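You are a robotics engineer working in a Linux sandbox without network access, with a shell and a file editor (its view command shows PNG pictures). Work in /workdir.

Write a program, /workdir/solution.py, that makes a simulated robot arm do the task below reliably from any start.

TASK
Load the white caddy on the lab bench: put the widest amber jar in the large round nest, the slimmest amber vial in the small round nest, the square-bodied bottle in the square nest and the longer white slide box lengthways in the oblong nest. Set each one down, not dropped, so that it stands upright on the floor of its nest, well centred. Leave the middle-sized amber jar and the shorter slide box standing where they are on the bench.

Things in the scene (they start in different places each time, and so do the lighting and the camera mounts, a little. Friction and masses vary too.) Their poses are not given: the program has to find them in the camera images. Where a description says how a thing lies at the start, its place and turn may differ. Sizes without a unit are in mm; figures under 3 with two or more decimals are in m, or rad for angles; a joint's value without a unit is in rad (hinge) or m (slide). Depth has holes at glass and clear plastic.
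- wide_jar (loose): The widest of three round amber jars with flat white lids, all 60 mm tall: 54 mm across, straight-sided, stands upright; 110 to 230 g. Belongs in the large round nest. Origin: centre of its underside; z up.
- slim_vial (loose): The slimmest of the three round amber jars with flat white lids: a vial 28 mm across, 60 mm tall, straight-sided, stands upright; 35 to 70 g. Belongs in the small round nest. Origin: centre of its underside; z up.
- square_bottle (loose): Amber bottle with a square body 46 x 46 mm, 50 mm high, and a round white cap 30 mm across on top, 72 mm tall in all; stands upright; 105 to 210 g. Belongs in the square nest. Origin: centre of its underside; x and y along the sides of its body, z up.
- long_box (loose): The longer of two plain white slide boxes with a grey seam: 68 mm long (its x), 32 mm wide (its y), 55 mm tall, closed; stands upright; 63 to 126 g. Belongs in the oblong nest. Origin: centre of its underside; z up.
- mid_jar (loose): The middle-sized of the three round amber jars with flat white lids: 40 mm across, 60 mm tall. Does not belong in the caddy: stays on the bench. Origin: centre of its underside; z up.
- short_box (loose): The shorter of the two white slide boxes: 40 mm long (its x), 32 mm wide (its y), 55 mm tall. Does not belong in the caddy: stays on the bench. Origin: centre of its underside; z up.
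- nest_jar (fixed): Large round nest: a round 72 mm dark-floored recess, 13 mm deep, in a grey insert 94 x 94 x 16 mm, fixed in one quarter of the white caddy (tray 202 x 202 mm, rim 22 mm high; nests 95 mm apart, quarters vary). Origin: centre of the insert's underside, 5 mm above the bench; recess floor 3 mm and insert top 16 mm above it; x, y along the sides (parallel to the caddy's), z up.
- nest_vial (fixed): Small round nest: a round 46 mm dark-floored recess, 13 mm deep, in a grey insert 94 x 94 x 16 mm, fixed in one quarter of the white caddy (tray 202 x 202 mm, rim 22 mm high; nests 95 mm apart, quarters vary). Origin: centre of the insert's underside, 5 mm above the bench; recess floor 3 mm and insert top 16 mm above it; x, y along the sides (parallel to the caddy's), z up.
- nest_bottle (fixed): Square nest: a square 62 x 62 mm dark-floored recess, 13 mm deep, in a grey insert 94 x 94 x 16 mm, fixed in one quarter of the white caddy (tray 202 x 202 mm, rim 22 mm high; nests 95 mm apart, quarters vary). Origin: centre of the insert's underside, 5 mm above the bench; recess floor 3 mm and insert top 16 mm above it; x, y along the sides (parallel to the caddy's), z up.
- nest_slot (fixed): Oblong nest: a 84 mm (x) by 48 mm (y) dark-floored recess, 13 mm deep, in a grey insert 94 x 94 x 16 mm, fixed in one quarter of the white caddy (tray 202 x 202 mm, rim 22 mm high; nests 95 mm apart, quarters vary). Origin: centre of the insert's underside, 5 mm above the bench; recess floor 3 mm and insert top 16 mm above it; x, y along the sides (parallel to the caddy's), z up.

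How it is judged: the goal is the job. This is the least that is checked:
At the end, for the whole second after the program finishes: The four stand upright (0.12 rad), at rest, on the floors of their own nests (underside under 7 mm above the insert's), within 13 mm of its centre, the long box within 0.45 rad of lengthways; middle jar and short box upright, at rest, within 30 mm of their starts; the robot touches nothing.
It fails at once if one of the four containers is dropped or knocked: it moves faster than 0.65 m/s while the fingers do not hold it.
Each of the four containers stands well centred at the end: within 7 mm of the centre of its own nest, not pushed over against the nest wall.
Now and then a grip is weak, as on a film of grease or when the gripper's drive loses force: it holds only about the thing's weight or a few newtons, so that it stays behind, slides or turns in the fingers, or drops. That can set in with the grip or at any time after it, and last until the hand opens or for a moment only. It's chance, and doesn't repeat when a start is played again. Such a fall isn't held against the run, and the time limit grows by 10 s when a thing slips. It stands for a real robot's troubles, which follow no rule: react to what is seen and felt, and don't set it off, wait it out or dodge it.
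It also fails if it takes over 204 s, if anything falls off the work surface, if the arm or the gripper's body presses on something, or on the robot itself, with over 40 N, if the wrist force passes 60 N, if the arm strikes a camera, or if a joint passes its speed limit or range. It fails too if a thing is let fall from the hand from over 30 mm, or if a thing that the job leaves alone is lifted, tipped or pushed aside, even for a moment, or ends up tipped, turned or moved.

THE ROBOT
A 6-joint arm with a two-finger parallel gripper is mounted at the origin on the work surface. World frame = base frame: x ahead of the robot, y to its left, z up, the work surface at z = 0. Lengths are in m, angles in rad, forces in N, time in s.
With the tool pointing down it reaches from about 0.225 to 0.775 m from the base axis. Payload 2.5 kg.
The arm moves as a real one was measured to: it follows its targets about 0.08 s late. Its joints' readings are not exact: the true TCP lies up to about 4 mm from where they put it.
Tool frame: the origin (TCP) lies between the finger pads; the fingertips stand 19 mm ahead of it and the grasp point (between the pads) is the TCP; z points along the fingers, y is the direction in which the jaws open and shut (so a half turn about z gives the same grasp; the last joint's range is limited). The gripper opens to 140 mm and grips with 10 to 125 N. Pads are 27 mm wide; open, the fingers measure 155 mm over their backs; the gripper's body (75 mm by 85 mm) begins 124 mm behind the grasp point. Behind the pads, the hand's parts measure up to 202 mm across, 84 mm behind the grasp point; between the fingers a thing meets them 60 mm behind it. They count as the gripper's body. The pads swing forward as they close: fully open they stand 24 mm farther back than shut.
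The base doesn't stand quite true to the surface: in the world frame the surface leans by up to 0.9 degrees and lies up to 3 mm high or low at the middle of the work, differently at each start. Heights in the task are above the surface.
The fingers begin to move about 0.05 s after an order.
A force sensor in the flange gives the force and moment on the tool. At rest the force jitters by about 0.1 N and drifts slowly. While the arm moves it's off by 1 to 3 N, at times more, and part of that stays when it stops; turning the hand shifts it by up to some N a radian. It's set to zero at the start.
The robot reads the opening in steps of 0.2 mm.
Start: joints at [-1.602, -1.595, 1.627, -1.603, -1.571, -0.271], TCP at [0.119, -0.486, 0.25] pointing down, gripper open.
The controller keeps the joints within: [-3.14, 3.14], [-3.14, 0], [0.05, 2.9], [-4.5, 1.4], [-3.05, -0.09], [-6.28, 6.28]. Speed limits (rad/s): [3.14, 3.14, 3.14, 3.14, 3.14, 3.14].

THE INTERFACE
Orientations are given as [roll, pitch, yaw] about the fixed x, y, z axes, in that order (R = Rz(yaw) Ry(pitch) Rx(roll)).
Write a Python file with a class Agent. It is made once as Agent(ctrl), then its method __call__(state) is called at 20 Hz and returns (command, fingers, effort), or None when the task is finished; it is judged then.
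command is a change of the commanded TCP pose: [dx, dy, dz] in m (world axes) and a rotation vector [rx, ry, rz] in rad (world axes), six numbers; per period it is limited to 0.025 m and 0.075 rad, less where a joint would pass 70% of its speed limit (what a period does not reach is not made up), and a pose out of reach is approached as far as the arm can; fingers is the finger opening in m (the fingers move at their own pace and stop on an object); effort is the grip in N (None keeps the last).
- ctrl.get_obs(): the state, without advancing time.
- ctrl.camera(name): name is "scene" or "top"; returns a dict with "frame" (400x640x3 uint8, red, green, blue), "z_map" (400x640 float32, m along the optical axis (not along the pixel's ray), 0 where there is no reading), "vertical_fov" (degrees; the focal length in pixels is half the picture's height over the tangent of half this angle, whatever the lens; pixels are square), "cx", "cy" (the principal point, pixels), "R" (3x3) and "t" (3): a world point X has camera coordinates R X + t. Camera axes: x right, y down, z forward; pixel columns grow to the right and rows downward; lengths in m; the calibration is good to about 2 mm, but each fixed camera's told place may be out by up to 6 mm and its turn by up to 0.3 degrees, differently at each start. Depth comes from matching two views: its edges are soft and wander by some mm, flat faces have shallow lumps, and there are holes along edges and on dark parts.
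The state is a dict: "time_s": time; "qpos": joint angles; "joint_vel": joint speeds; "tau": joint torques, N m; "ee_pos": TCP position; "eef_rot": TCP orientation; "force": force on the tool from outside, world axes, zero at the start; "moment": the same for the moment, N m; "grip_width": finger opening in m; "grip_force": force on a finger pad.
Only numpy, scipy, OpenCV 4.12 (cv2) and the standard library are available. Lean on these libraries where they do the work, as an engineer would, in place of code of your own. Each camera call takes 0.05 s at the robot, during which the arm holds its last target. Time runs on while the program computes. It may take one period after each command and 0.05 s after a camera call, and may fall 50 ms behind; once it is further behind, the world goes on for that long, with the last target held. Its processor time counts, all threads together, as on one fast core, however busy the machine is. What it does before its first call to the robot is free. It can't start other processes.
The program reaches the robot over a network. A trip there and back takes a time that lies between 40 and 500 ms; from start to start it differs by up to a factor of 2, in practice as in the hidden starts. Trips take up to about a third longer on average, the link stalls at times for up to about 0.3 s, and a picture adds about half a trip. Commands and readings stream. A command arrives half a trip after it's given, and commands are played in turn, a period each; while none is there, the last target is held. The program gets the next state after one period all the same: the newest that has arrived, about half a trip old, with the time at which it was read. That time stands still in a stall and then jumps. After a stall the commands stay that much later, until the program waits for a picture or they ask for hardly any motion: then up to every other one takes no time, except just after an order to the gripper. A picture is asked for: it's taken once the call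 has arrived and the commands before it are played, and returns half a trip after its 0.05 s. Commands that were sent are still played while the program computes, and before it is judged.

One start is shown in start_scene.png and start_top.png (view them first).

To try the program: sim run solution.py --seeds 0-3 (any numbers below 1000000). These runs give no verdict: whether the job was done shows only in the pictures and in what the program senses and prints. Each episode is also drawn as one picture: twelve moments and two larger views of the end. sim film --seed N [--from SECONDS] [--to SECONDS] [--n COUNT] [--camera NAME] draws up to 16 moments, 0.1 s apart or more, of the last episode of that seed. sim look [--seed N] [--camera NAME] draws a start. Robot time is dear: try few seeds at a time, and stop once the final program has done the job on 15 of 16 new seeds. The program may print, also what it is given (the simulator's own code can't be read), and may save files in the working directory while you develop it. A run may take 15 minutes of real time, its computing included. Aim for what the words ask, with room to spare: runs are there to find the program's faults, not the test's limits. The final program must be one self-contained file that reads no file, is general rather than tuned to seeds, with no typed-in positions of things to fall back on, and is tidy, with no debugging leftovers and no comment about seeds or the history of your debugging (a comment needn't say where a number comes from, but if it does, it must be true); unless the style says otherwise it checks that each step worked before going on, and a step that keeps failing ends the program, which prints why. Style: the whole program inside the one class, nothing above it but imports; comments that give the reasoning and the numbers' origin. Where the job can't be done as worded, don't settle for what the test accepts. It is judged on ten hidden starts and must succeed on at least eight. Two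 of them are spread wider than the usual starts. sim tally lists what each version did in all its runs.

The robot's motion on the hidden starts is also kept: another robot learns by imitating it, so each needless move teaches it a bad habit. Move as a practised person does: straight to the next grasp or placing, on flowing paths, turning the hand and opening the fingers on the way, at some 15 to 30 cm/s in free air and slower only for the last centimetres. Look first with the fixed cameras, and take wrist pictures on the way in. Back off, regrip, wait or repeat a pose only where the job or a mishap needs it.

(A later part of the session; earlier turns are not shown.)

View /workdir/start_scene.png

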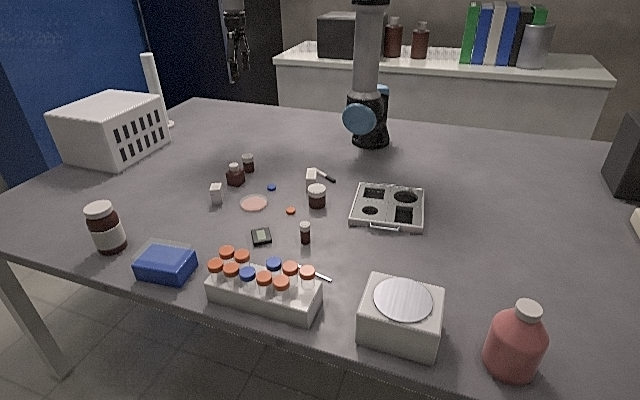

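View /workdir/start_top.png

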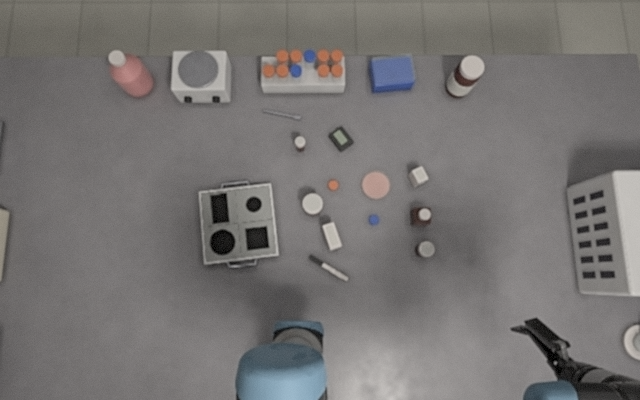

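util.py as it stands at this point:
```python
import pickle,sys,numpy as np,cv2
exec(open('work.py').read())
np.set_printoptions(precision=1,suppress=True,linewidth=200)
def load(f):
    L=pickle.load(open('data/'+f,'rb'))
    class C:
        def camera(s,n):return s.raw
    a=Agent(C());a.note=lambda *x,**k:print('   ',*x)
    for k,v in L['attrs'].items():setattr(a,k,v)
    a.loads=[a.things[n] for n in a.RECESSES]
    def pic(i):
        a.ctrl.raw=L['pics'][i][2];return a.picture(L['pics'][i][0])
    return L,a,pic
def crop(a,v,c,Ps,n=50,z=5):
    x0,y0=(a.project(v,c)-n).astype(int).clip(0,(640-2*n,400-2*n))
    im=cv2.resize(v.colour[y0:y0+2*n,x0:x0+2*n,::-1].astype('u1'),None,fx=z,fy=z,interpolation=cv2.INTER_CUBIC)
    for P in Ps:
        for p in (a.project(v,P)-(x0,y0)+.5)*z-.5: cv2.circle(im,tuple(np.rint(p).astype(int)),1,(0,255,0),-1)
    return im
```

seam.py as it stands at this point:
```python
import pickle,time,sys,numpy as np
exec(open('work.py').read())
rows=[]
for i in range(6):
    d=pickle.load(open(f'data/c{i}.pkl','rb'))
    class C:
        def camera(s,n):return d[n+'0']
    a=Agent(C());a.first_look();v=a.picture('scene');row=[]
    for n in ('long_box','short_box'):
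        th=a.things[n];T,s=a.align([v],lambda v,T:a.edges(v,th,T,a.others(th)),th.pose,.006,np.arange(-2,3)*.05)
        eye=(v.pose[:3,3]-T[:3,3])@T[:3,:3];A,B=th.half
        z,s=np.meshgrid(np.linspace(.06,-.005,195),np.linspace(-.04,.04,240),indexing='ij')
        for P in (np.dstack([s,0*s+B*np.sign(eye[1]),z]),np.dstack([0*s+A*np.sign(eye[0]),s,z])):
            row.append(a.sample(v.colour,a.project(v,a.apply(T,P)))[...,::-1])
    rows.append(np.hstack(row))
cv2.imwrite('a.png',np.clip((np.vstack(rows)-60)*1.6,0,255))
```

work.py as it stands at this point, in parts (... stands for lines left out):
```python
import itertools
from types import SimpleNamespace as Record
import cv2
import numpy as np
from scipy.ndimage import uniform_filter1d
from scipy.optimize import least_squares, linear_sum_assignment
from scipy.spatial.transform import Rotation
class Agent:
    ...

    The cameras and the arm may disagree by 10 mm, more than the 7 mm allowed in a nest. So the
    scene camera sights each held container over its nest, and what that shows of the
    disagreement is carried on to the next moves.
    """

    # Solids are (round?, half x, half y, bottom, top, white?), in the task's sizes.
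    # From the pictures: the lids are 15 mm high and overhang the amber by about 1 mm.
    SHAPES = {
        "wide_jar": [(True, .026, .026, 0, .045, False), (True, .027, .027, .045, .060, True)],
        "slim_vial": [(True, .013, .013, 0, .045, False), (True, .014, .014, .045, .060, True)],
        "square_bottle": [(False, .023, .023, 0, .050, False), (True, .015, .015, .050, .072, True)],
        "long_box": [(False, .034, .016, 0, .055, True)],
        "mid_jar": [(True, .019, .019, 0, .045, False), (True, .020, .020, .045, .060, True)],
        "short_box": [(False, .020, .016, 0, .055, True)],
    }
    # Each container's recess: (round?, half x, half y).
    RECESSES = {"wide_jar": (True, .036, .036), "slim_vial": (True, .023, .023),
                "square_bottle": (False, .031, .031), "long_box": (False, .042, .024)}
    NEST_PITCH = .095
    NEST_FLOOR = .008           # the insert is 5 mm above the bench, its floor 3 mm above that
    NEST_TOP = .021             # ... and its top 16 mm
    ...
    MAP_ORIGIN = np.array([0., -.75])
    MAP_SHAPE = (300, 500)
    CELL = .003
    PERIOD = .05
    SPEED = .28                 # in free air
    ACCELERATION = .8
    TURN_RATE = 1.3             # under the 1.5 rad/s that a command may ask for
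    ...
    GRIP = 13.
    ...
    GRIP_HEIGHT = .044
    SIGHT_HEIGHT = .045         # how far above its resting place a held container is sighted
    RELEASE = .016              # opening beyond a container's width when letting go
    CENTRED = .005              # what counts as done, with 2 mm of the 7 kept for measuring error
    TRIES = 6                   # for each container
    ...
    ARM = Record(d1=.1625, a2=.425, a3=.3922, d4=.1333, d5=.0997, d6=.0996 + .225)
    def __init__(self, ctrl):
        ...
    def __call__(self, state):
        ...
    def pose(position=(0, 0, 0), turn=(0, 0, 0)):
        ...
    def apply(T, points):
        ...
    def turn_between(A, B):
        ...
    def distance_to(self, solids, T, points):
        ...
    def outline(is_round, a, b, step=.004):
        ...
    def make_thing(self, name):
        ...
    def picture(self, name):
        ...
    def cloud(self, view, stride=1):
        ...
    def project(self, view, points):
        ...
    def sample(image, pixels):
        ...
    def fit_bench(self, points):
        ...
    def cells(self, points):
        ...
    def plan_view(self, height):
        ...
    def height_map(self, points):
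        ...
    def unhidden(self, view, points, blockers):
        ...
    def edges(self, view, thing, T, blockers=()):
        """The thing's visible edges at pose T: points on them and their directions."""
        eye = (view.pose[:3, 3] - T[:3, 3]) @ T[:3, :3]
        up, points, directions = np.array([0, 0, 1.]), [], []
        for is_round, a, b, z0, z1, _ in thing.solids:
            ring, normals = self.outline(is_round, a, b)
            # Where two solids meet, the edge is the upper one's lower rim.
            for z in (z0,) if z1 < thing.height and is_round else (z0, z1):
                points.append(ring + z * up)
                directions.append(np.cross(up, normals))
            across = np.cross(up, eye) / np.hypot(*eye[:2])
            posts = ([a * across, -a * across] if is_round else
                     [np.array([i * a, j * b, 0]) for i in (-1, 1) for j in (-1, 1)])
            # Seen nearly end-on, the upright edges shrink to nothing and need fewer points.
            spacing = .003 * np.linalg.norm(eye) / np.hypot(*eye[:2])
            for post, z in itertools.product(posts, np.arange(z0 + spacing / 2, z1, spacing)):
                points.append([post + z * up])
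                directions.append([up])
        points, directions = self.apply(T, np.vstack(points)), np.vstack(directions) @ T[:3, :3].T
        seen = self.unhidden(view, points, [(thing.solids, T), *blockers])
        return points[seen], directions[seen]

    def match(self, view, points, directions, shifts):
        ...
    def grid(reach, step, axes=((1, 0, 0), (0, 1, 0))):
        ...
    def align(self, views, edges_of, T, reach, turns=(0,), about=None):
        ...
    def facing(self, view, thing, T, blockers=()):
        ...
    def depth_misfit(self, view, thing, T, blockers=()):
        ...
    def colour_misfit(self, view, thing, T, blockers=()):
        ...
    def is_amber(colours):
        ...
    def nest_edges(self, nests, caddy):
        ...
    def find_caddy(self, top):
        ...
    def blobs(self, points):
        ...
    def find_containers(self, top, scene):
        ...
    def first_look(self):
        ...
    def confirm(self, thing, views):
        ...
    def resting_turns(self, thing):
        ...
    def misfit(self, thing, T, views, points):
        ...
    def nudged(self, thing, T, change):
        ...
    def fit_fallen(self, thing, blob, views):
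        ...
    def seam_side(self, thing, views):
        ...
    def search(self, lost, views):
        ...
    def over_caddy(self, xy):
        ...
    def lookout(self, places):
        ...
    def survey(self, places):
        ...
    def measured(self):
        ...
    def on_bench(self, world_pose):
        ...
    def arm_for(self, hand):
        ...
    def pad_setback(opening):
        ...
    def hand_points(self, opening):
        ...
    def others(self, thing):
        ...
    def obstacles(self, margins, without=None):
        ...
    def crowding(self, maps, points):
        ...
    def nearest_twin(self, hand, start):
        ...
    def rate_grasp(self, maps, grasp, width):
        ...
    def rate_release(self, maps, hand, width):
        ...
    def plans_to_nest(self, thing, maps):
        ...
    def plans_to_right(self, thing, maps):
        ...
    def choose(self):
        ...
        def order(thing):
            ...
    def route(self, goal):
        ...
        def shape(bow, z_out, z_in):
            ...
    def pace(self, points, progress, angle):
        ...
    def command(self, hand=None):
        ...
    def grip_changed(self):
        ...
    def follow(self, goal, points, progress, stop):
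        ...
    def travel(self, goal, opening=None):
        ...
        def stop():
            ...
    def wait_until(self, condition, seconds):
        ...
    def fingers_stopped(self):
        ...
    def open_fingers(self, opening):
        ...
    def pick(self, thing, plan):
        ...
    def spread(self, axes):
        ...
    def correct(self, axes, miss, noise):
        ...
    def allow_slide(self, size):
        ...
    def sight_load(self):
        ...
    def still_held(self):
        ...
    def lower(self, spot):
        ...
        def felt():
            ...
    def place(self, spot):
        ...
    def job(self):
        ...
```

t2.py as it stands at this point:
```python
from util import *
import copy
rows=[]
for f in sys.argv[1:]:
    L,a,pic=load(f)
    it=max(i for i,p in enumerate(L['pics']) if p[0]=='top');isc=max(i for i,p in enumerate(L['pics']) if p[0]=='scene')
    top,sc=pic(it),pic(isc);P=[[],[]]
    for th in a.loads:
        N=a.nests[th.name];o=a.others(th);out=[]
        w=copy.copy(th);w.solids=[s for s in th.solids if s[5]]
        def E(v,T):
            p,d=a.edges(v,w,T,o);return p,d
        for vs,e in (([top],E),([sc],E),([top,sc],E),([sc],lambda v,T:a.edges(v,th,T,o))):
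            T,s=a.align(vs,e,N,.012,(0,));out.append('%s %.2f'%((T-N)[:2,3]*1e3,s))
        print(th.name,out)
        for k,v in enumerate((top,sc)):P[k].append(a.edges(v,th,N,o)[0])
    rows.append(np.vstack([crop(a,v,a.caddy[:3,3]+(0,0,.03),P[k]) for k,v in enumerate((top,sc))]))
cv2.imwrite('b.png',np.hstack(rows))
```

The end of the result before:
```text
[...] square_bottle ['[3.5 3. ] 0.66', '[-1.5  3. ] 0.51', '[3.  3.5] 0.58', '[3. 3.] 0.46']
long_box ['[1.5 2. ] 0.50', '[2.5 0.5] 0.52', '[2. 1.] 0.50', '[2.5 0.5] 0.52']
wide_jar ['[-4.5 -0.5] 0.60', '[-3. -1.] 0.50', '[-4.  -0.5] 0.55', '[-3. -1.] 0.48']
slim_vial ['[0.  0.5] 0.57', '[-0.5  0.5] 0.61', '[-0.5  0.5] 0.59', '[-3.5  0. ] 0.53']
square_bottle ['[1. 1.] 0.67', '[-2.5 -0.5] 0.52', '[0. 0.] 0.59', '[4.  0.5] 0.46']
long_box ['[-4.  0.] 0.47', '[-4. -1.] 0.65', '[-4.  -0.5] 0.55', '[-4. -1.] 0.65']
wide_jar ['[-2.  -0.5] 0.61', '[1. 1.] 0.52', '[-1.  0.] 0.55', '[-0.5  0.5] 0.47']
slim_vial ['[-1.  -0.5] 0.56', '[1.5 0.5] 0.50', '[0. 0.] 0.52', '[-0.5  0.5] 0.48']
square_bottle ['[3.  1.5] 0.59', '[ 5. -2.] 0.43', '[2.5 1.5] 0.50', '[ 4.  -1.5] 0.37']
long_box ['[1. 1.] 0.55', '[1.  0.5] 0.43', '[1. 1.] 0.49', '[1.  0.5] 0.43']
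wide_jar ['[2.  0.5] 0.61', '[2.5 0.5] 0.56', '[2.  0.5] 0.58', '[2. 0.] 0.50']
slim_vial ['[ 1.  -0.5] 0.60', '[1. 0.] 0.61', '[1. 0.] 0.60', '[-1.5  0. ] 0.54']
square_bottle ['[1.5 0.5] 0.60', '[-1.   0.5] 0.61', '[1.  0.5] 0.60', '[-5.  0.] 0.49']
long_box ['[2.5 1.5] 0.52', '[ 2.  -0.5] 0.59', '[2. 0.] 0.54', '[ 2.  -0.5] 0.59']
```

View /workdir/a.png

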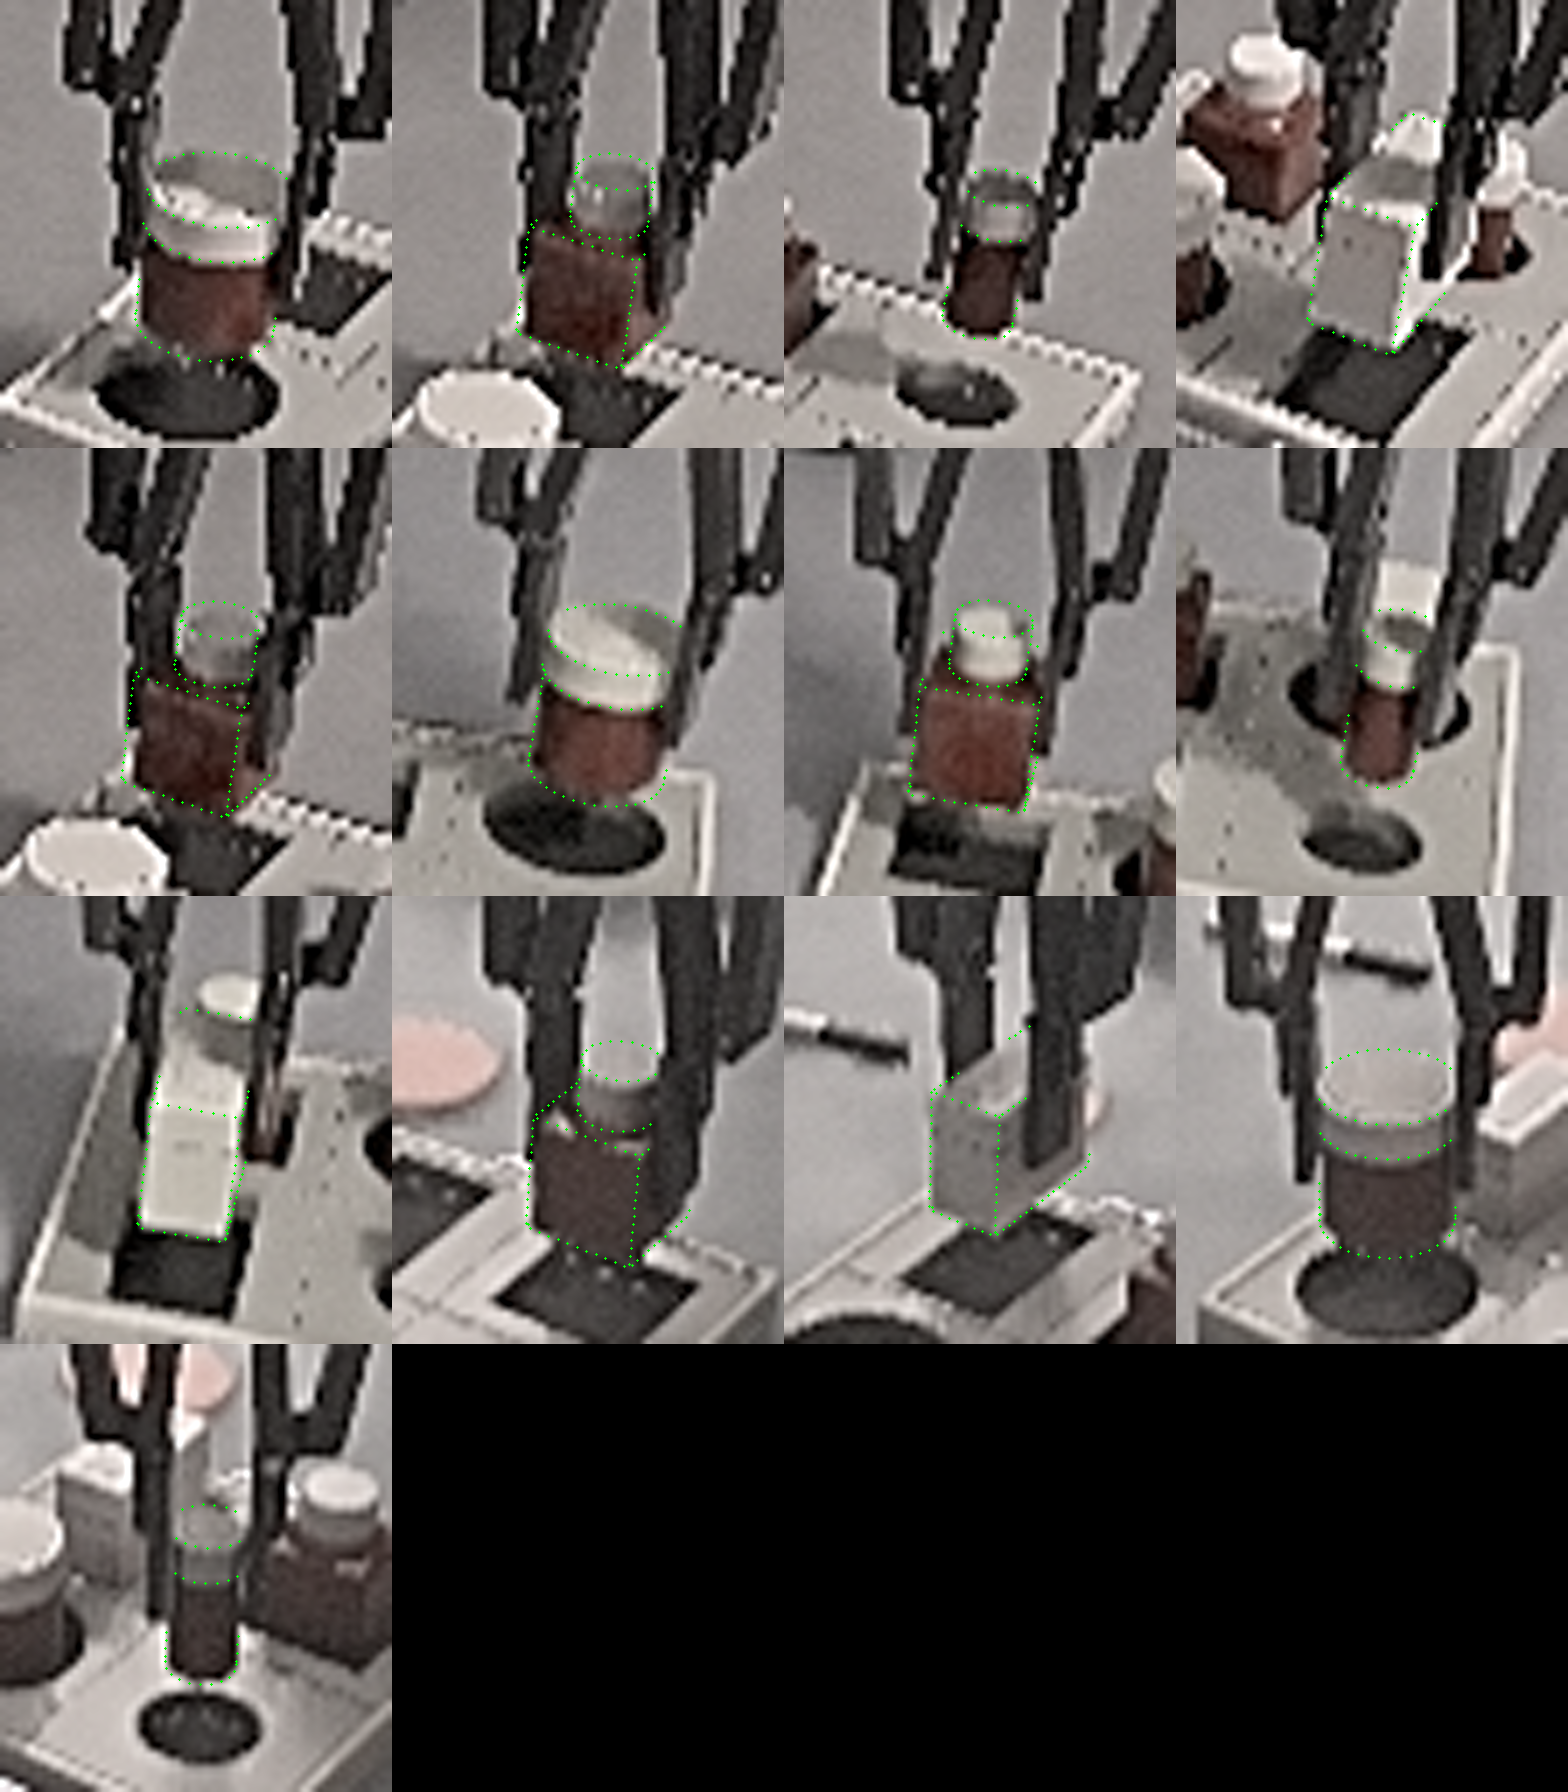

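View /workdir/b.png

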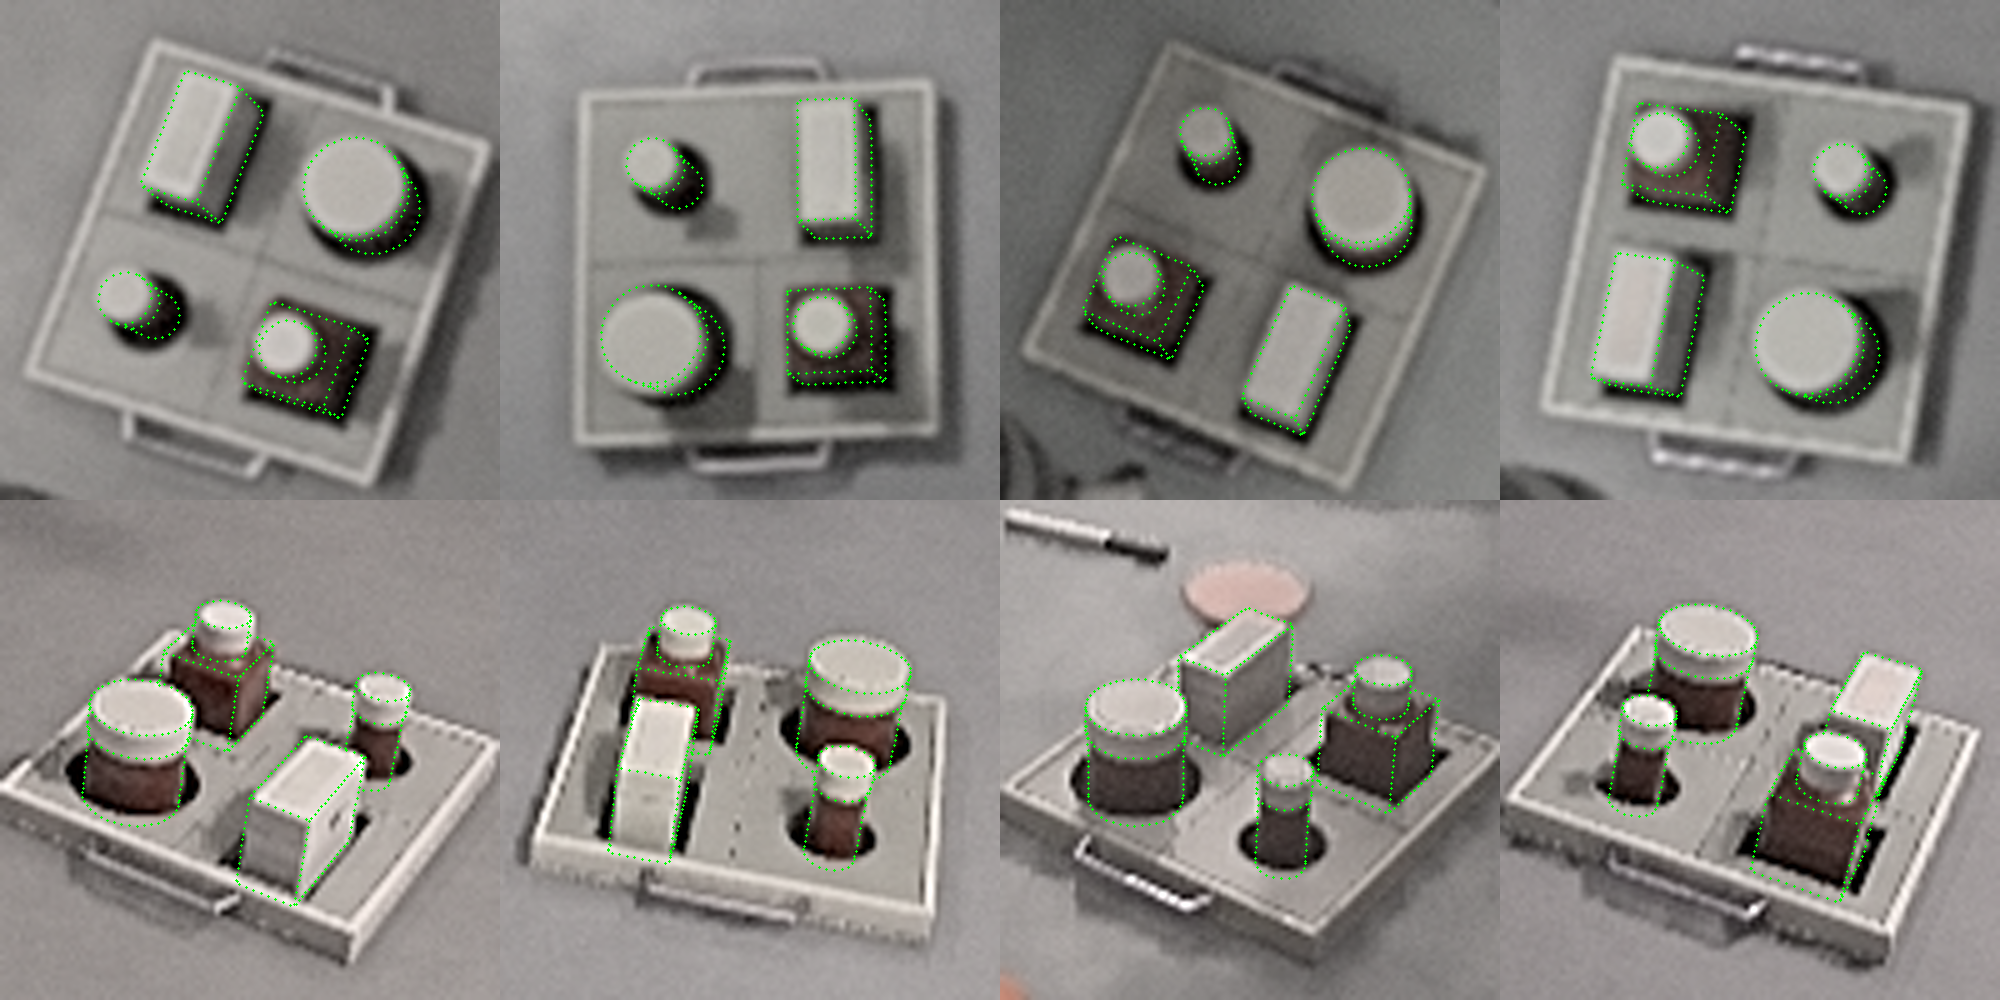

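```bash
cd /workdir; cat > t3.py <<'E'
from util import *
import glob
# average rectified profiles of the containers in the scene view
acc={};ims=[]
for i in range(6):
    d=pickle.load(open(f'data/c{i}.pkl','rb'))
    class C:
        k='0'
        def camera(s,n):return d[n+s.k]
    a=Agent(C());a.first_look();v=a.picture('scene')
    for k in '12':
        a.ctrl.k=k;v.colour=v.colour+a.picture('scene').colour
    v.colour/=3
    th=a.things['square_bottle'];T,s=a.align([v],lambda v,T:a.edges(v,th,T,a.others(th)),th.pose,.006,np.arange(-2,3)*.05)
    ims.append(np.vstack([crop(a,v,T[:3,3]+(0,0,.036),P,16,10) for P in ([],[a.edges(v,th,T)[0]])]))
cv2.imwrite('a.png',np.hstack(ims))
E
OPENBLAS_NUM_THREADS=1 python3 t3.py
```

View /workdir/a.png

```bash
cd /workdir; cat > t4.py <<'E'
from util import *
import copy
S=[]
for i in range(6):
    d=pickle.load(open(f'data/c{i}.pkl','rb'))
    class C:
        def camera(s,n):return d[n+'1']
    a=Agent(C());a.first_look();S.append((a,a.picture('scene'),a.picture('top')))
def score(name,solids):
    t=0
    for a,sc,top in S:
        th=copy.copy(a.things[name]);th.solids=solids;o=a.others(a.things[name])
        for v,w in ((sc,1),(top,.5)):
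            t+=w*a.align([v],lambda v,T:a.edges(v,th,T,o),th.pose,.0045,(0,) if th.is_round else np.arange(-1,2)*.06)[1]
    return t/9
def mk(name,x):
    x=np.array(x)/1e3
    if name=='square_bottle':return [(False,x[0],x[0],0,x[1],False),(True,x[2],x[2],x[3],.072,True)]
    return [(True,x[0],x[0],0,x[1],False),(True,x[2],x[2],x[1],.06,True)]
for name,x in (('square_bottle',[23,50,15,50]),('wide_jar',[26,45,27]),('slim_vial',[13,45,14]),('mid_jar',[19,45,20])):
    x=np.array(x,float);b=score(name,mk(name,x));print(name,'%.3f'%b)
    for st in (2,2,1,.5):
        for k in range(len(x)):
            for sg in (1,-1):
                y=x.copy();y[k]+=sg*st;s=score(name,mk(name,y))
                if s>b:x,b=y,s;break
    print(x,'%.3f'%b)
E
OPENBLAS_NUM_THREADS=1 python3 t4.py
```

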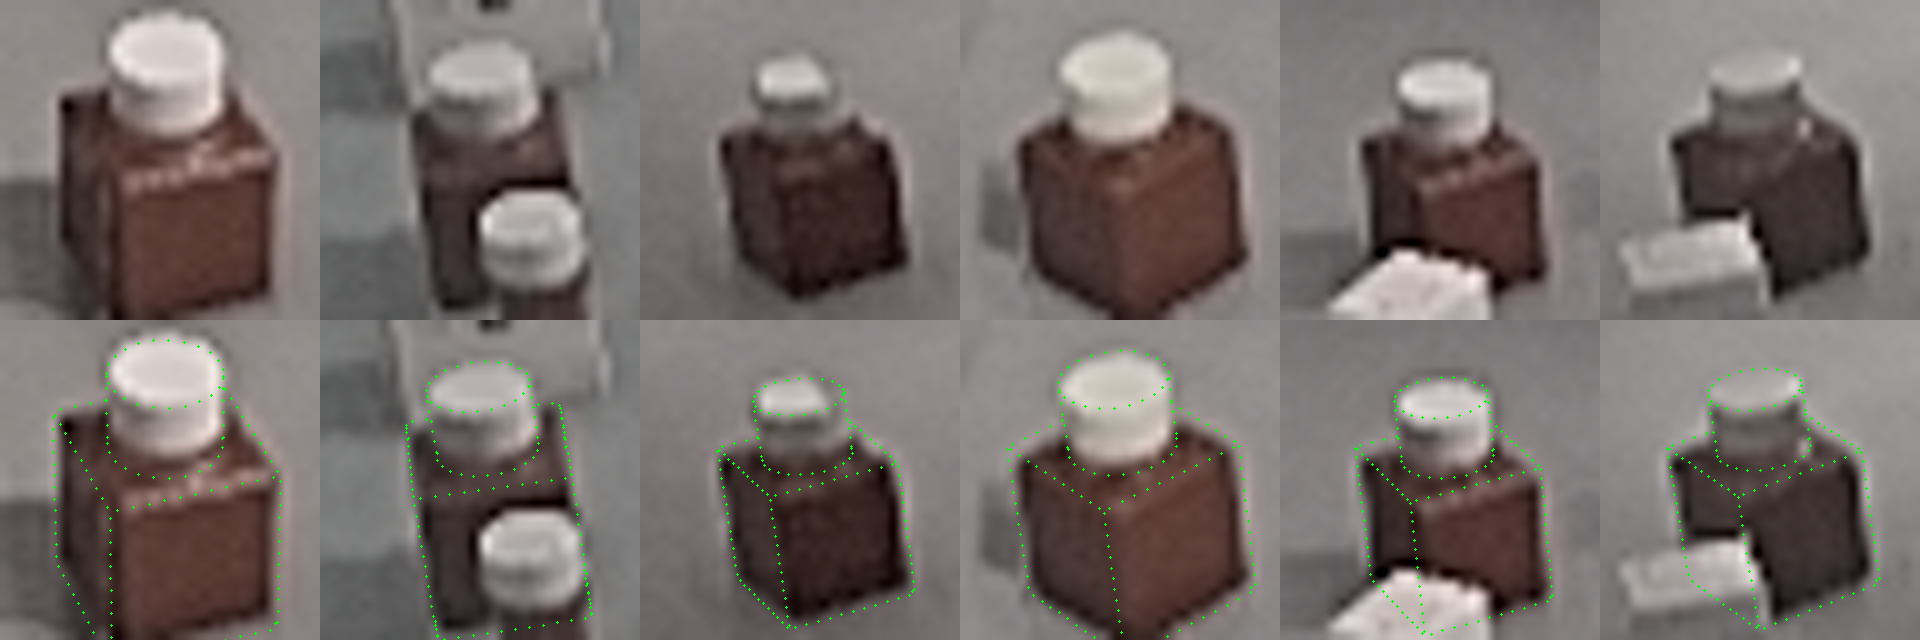

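```text
square_bottle 0.415
[21.5 51.5 14.5 49. ] 0.439
wide_jar 0.508
[24.5 44.  27. ] 0.517
slim_vial 0.534
[12.  45.5 14. ] 0.540
mid_jar 0.520
[17.5 42.  20. ] 0.532
```

```bash
cd /workdir; python3 - <<'E'
s=open('work.py').read()
def rep(a,b):
    global s
    assert a in s,a
    s=s.replace(a,b)
rep("(True, .015, .015, .050, .072, True)","(True, .015, .015, .057, .072, True)")
rep("the lids are 15 mm high and overhang the amber by about 1 mm.","the lids and the cap are 15 mm high; lids overhang by about 1 mm.")
rep('''        for is_round, a, b, z0, z1, _ in thing.solids:
            ring, normals = self.outline(is_round, a, b)
''','''        for is_round, a, b, z0, z1, white in thing.solids:
            if not white:       # light bleeds into dark: amber looks about 1 mm smaller
                a, b, z0 = a - .001, b - .001, z0 + .0005
            ring, normals = self.outline(is_round, a, b)
''')
rep('''        seen = self.unhidden(view, points, [(thing.solids, T), *blockers])
        return points[seen], directions[seen]''','''        seen = self.unhidden(view, points, [(thing.solids, T), *blockers])
        # Down in a recess an edge is hidden, or lost beside the recess's own.
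        seen &= ~self.over_caddy(points[:, :2]) | (points[:, 2] > self.NEST_TOP + .005)
        return points[seen], directions[seen]''')
open('work.py','w').write(s)
E
sed -i 's/(\[sc\],lambda v,T:a.edges(v,th,T,o)))/([sc],lambda v,T:a.edges(v,th,T,o)),([top,sc],lambda v,T:a.edges(v,th,T,o)))/' t2.py
python3 t2.py log_18488899.pkl log_18460566.pkl log_18513193.pkl log_18458655.pkl
cat > t5.py <<'E'
from util import *
import copy
# sight accuracy: offset at sighting implied by final position, versus what the picture says
R=[]
for f in sys.argv[1:]:
    L,a,pic=load(f)
    it=max(i for i,p in enumerate(L['pics']) if p[0]=='top');isc=max(i for i,p in enumerate(L['pics']) if p[0]=='scene')
    top,sc=pic(it),pic(isc);N=L['notes'];S=L['states'];ts=np.array([s['time_s'] for s in S])
    last={n[1][1]:i for i,n in enumerate(N) if n[1][0]=='sight'}
    for name,i in last.items():
        k=N[i][2];th=a.things[name];o=a.others(th);w=copy.copy(th);w.solids=[s for s in th.solids if s[5]]
        F=a.align([top,sc],lambda v,T:a.edges(v,w,T,o),a.nests[name],.012)[0]
        j=i+1
        while N[j][1][0] not in('plan','confirm','END'):
            if N[j][1][0]=='touch':tt=N[j]
            j+=1
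        if tt[1][1] is None:continue
        s0=S[np.searchsorted(ts,N[i][0]+.01)];s1=S[np.searchsorted(ts,tt[0])]
        tg=S[np.searchsorted(ts,N[i][0]-.001)-1]['target'][:3,3]
        obs=L['pics'][k['view']][1]['ee_pos']
        true=F[:3,3]+a.bench[:3,:3].T@(tg-s1['ee_pos'])
        T=k['hand']@k['load'];v=pic(k['view']);ray=v.pose[:3,3]-T[:3,3];r=np.cross((0,0,1),ray);ax=np.array([r,np.cross(ray,r)]);ax/=np.linalg.norm(ax,axis=1,keepdims=True)
        bl=[([(False,.016,.008,-.12,.021,False)],k['hand']@a.pose((0,sd*(th.half[1]+.006),0))) for sd in(-1,1)]
        g=a.grid(.009,.00025,np.eye(2));m=a.match(v,*a.edges(v,th,T,bl),g@ax);miss=g[m.argmax()]
        e=true-T[:3,3];H=np.hstack([np.eye(3),k['hand'][:3,:3]])
        print('%14s'%name,'prior err',e*1e3,'sd',np.sqrt(np.diag(H@k['doubt']@H.T))*1e3,'miss',miss*1e3,'meas err',(miss-ax@e)*1e3,'%.2f'%m.max(),'lag',(obs-tg)*1e3,'final',(F-a.nests[name])[:2,3]*1e3)
        R.append(np.r_[e,miss-ax@e,(F-a.nests[name])[:2,3]]*1e3)
print(np.mean(R,0),np.std(R,0))
E
python3 t5.py log_18488899.pkl log_18460566.pkl log_18513193.pkl log_18458655.pkl
```

```text
wide_jar ['[0.5 1. ] 0.62', '[1.5 1.5] 0.60', '[1. 1.] 0.61', '[1.5 1.5] 0.60', '[1. 1.] 0.61']
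slim_vial ['[1.5 0.5] 0.56', '[1.  1.5] 0.55', '[1.5 1. ] 0.55', '[1.  1.5] 0.55', '[1.5 1. ] 0.55']
square_bottle ['[3.5 3. ] 0.66', '[-1.5  3. ] 0.51', '[3.  3.5] 0.58', '[4.5 3.5] 0.48', '[4.5 3. ] 0.47']
long_box ['[0.5 1.5] 0.50', '[2.5 1.5] 0.56', '[1.  1.5] 0.53', '[2.5 1.5] 0.56', '[1.  1.5] 0.53']
wide_jar ['[-4.5 -0.5] 0.60', '[-3. -1.] 0.50', '[-4.  -0.5] 0.55', '[-3. -1.] 0.50', '[-4.  -0.5] 0.55']
slim_vial ['[0.  0.5] 0.57', '[-0.5  0.5] 0.61', '[-0.5  0.5] 0.59', '[-1.  0.] 0.60', '[-0.5  0. ] 0.58']
square_bottle ['[1. 1.] 0.67', '[-2.5 -0.5] 0.52', '[0. 0.] 0.59', '[4. 0.] 0.48', '[2.5 0. ] 0.46']
long_box ['[-1.5 -2. ] 0.52', '[ 0.5 -0.5] 0.69', '[-1. -1.] 0.60', '[ 0.5 -0.5] 0.69', '[-1. -1.] 0.60']
wide_jar ['[-2.  -0.5] 0.61', '[1. 1.] 0.52', '[-1.  0.] 0.55', '[1. 1.] 0.52', '[-1.  0.] 0.55']
slim_vial ['[-1.  -0.5] 0.56', '[1.5 0.5] 0.50', '[0. 0.] 0.52', '[1.5 0.5] 0.50', '[0. 0.] 0.52']
square_bottle ['[3.  1.5] 0.59', '[ 5. -2.] 0.43', '[2.5 1.5] 0.50', '[ 4. -1.] 0.39', '[2.5 1. ] 0.39']
long_box ['[0.  0.5] 0.54', '[1.5 0.5] 0.47', '[0.5 0.5] 0.50', '[1.5 0.5] 0.47', '[0.5 0.5] 0.50']
wide_jar ['[2.  0.5] 0.61', '[2.5 0.5] 0.56', '[2.  0.5] 0.58', '[2.5 0.5] 0.56', '[2.  0.5] 0.58']
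slim_vial ['[ 1.  -0.5] 0.60', '[1. 0.] 0.61', '[1. 0.] 0.60', '[1. 0.] 0.60', '[1. 0.] 0.59']
square_bottle ['[1.5 0.5] 0.60', '[-1.   0.5] 0.61', '[1.  0.5] 0.60', '[-1.   0.5] 0.53', '[3.5 0. ] 0.47']
long_box ['[1.5 0. ] 0.54', '[ 4. -1.] 0.55', '[2. 0.] 0.54', '[ 4. -1.] 0.55', '[2. 0.] 0.54']
 square_bottle prior err [0.4 2.8 0. ] sd [2.9 1.5 1.2] miss [3.  1.5] meas err [0.2 1.9] 0.39 lag [-0.1 -0.  -0.1] final [3.  3.5]
     slim_vial prior err [-2.5  2.1  1.3] sd [3.  1.4 1.2] miss [3.  3.5] meas err [0.9 1. ] 0.60 lag [-0.1 -0.  -0.1] final [1.5 1. ]
      long_box prior err [-2.   3.9  1.3] sd [2.9 1.6 1.2] miss [3. 2.] meas err [-0.9 -0.1] 0.55 lag [-0.1 -0.  -0.1] final [1.  1.5]
      wide_jar prior err [-0.7  2.8 -1.8] sd [3.3 4.  1.2] miss [ 1.2 -1. ] meas err [-1.6  0.3] 0.46 lag [-0.1 -0.  -0.2] final [-4.  -0.5]
 square_bottle prior err [-4.4 -2.3 -0.5] sd [3.1 1.8 1.2] miss [-1.5  4. ] meas err [0.2 1.9] 0.40 lag [-0.1 -0.  -0.1] final [0. 0.]
     slim_vial prior err [-2.1  0.7 -0.8] sd [3.  1.4 1.2] miss [0.8 0.8] meas err [-0.   0.2] 0.60 lag [-0.  -0.  -0.1] final [-0.5  0.5]
      long_box prior err [ 0.2  0.  -1.2] sd [3.1 1.3 1.2] miss [ 1.2 -1.2] meas err [ 1.3 -0.2] 0.64 lag [-0.1  0.  -0.1] final [-1. -1.]
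 square_bottle prior err [-0.9  2.6  0. ] sd [3.7 3.7 1.2] miss [0.8 0. ] meas err [-2.  -0.2] 0.42 lag [-0.1 -0.  -0.2] final [2.5 1.5]
      long_box prior err [-2.5  2.4  0. ] sd [3.3 2.  1.2] miss [2.8 1.5] meas err [-0.2  0.6] 0.45 lag [-0.1  0.  -0.1] final [0.5 0.5]
      wide_jar prior err [-0.3  0.2 -0.6] sd [3.  2.2 1.2] miss [ 0.2 -1. ] meas err [-0.  -0.7] 0.41 lag [-0.1  0.  -0.2] final [-1.  0.]
     slim_vial prior err [-1.1 -0.5 -4.1] sd [3.  1.5 1.2] miss [-2. -3.] meas err [-1.8 -0.4] 0.49 lag [-0.1  0.  -0.1] final [0. 0.]
 square_bottle prior err [ 0.2  2.7 -0.9] sd [3.9 3.8 1.2] miss [3.  0.8] meas err [0.3 1.6] 0.42 lag [-0.1 -0.  -0.3] final [1.  0.5]
      long_box prior err [-0.9  1.1  0.1] sd [3.2 1.4 1.2] miss [1.  2.5] meas err [-0.1  1.9] 0.53 lag [-0.1 -0.  -0.1] final [2. 0.]
      wide_jar prior err [ 0.4 -0.8 -0. ] sd [3.  1.6 1.2] miss [-1.5  1. ] meas err [-0.7  1.2] 0.46 lag [-0.2 -0.  -0.2] final [2.  0.5]
     slim_vial prior err [-0.4  0.  -0.1] sd [3.  1.3 1.2] miss [-1.2  1.5] meas err [-1.3  1.3] 0.53 lag [-0.1  0.  -0.1] final [1. 0.]
[-1.1  1.2 -0.5 -0.4  0.7  0.5  0.5] [1.3 1.7 1.2 0.9 0.9 1.7 1. ]
```

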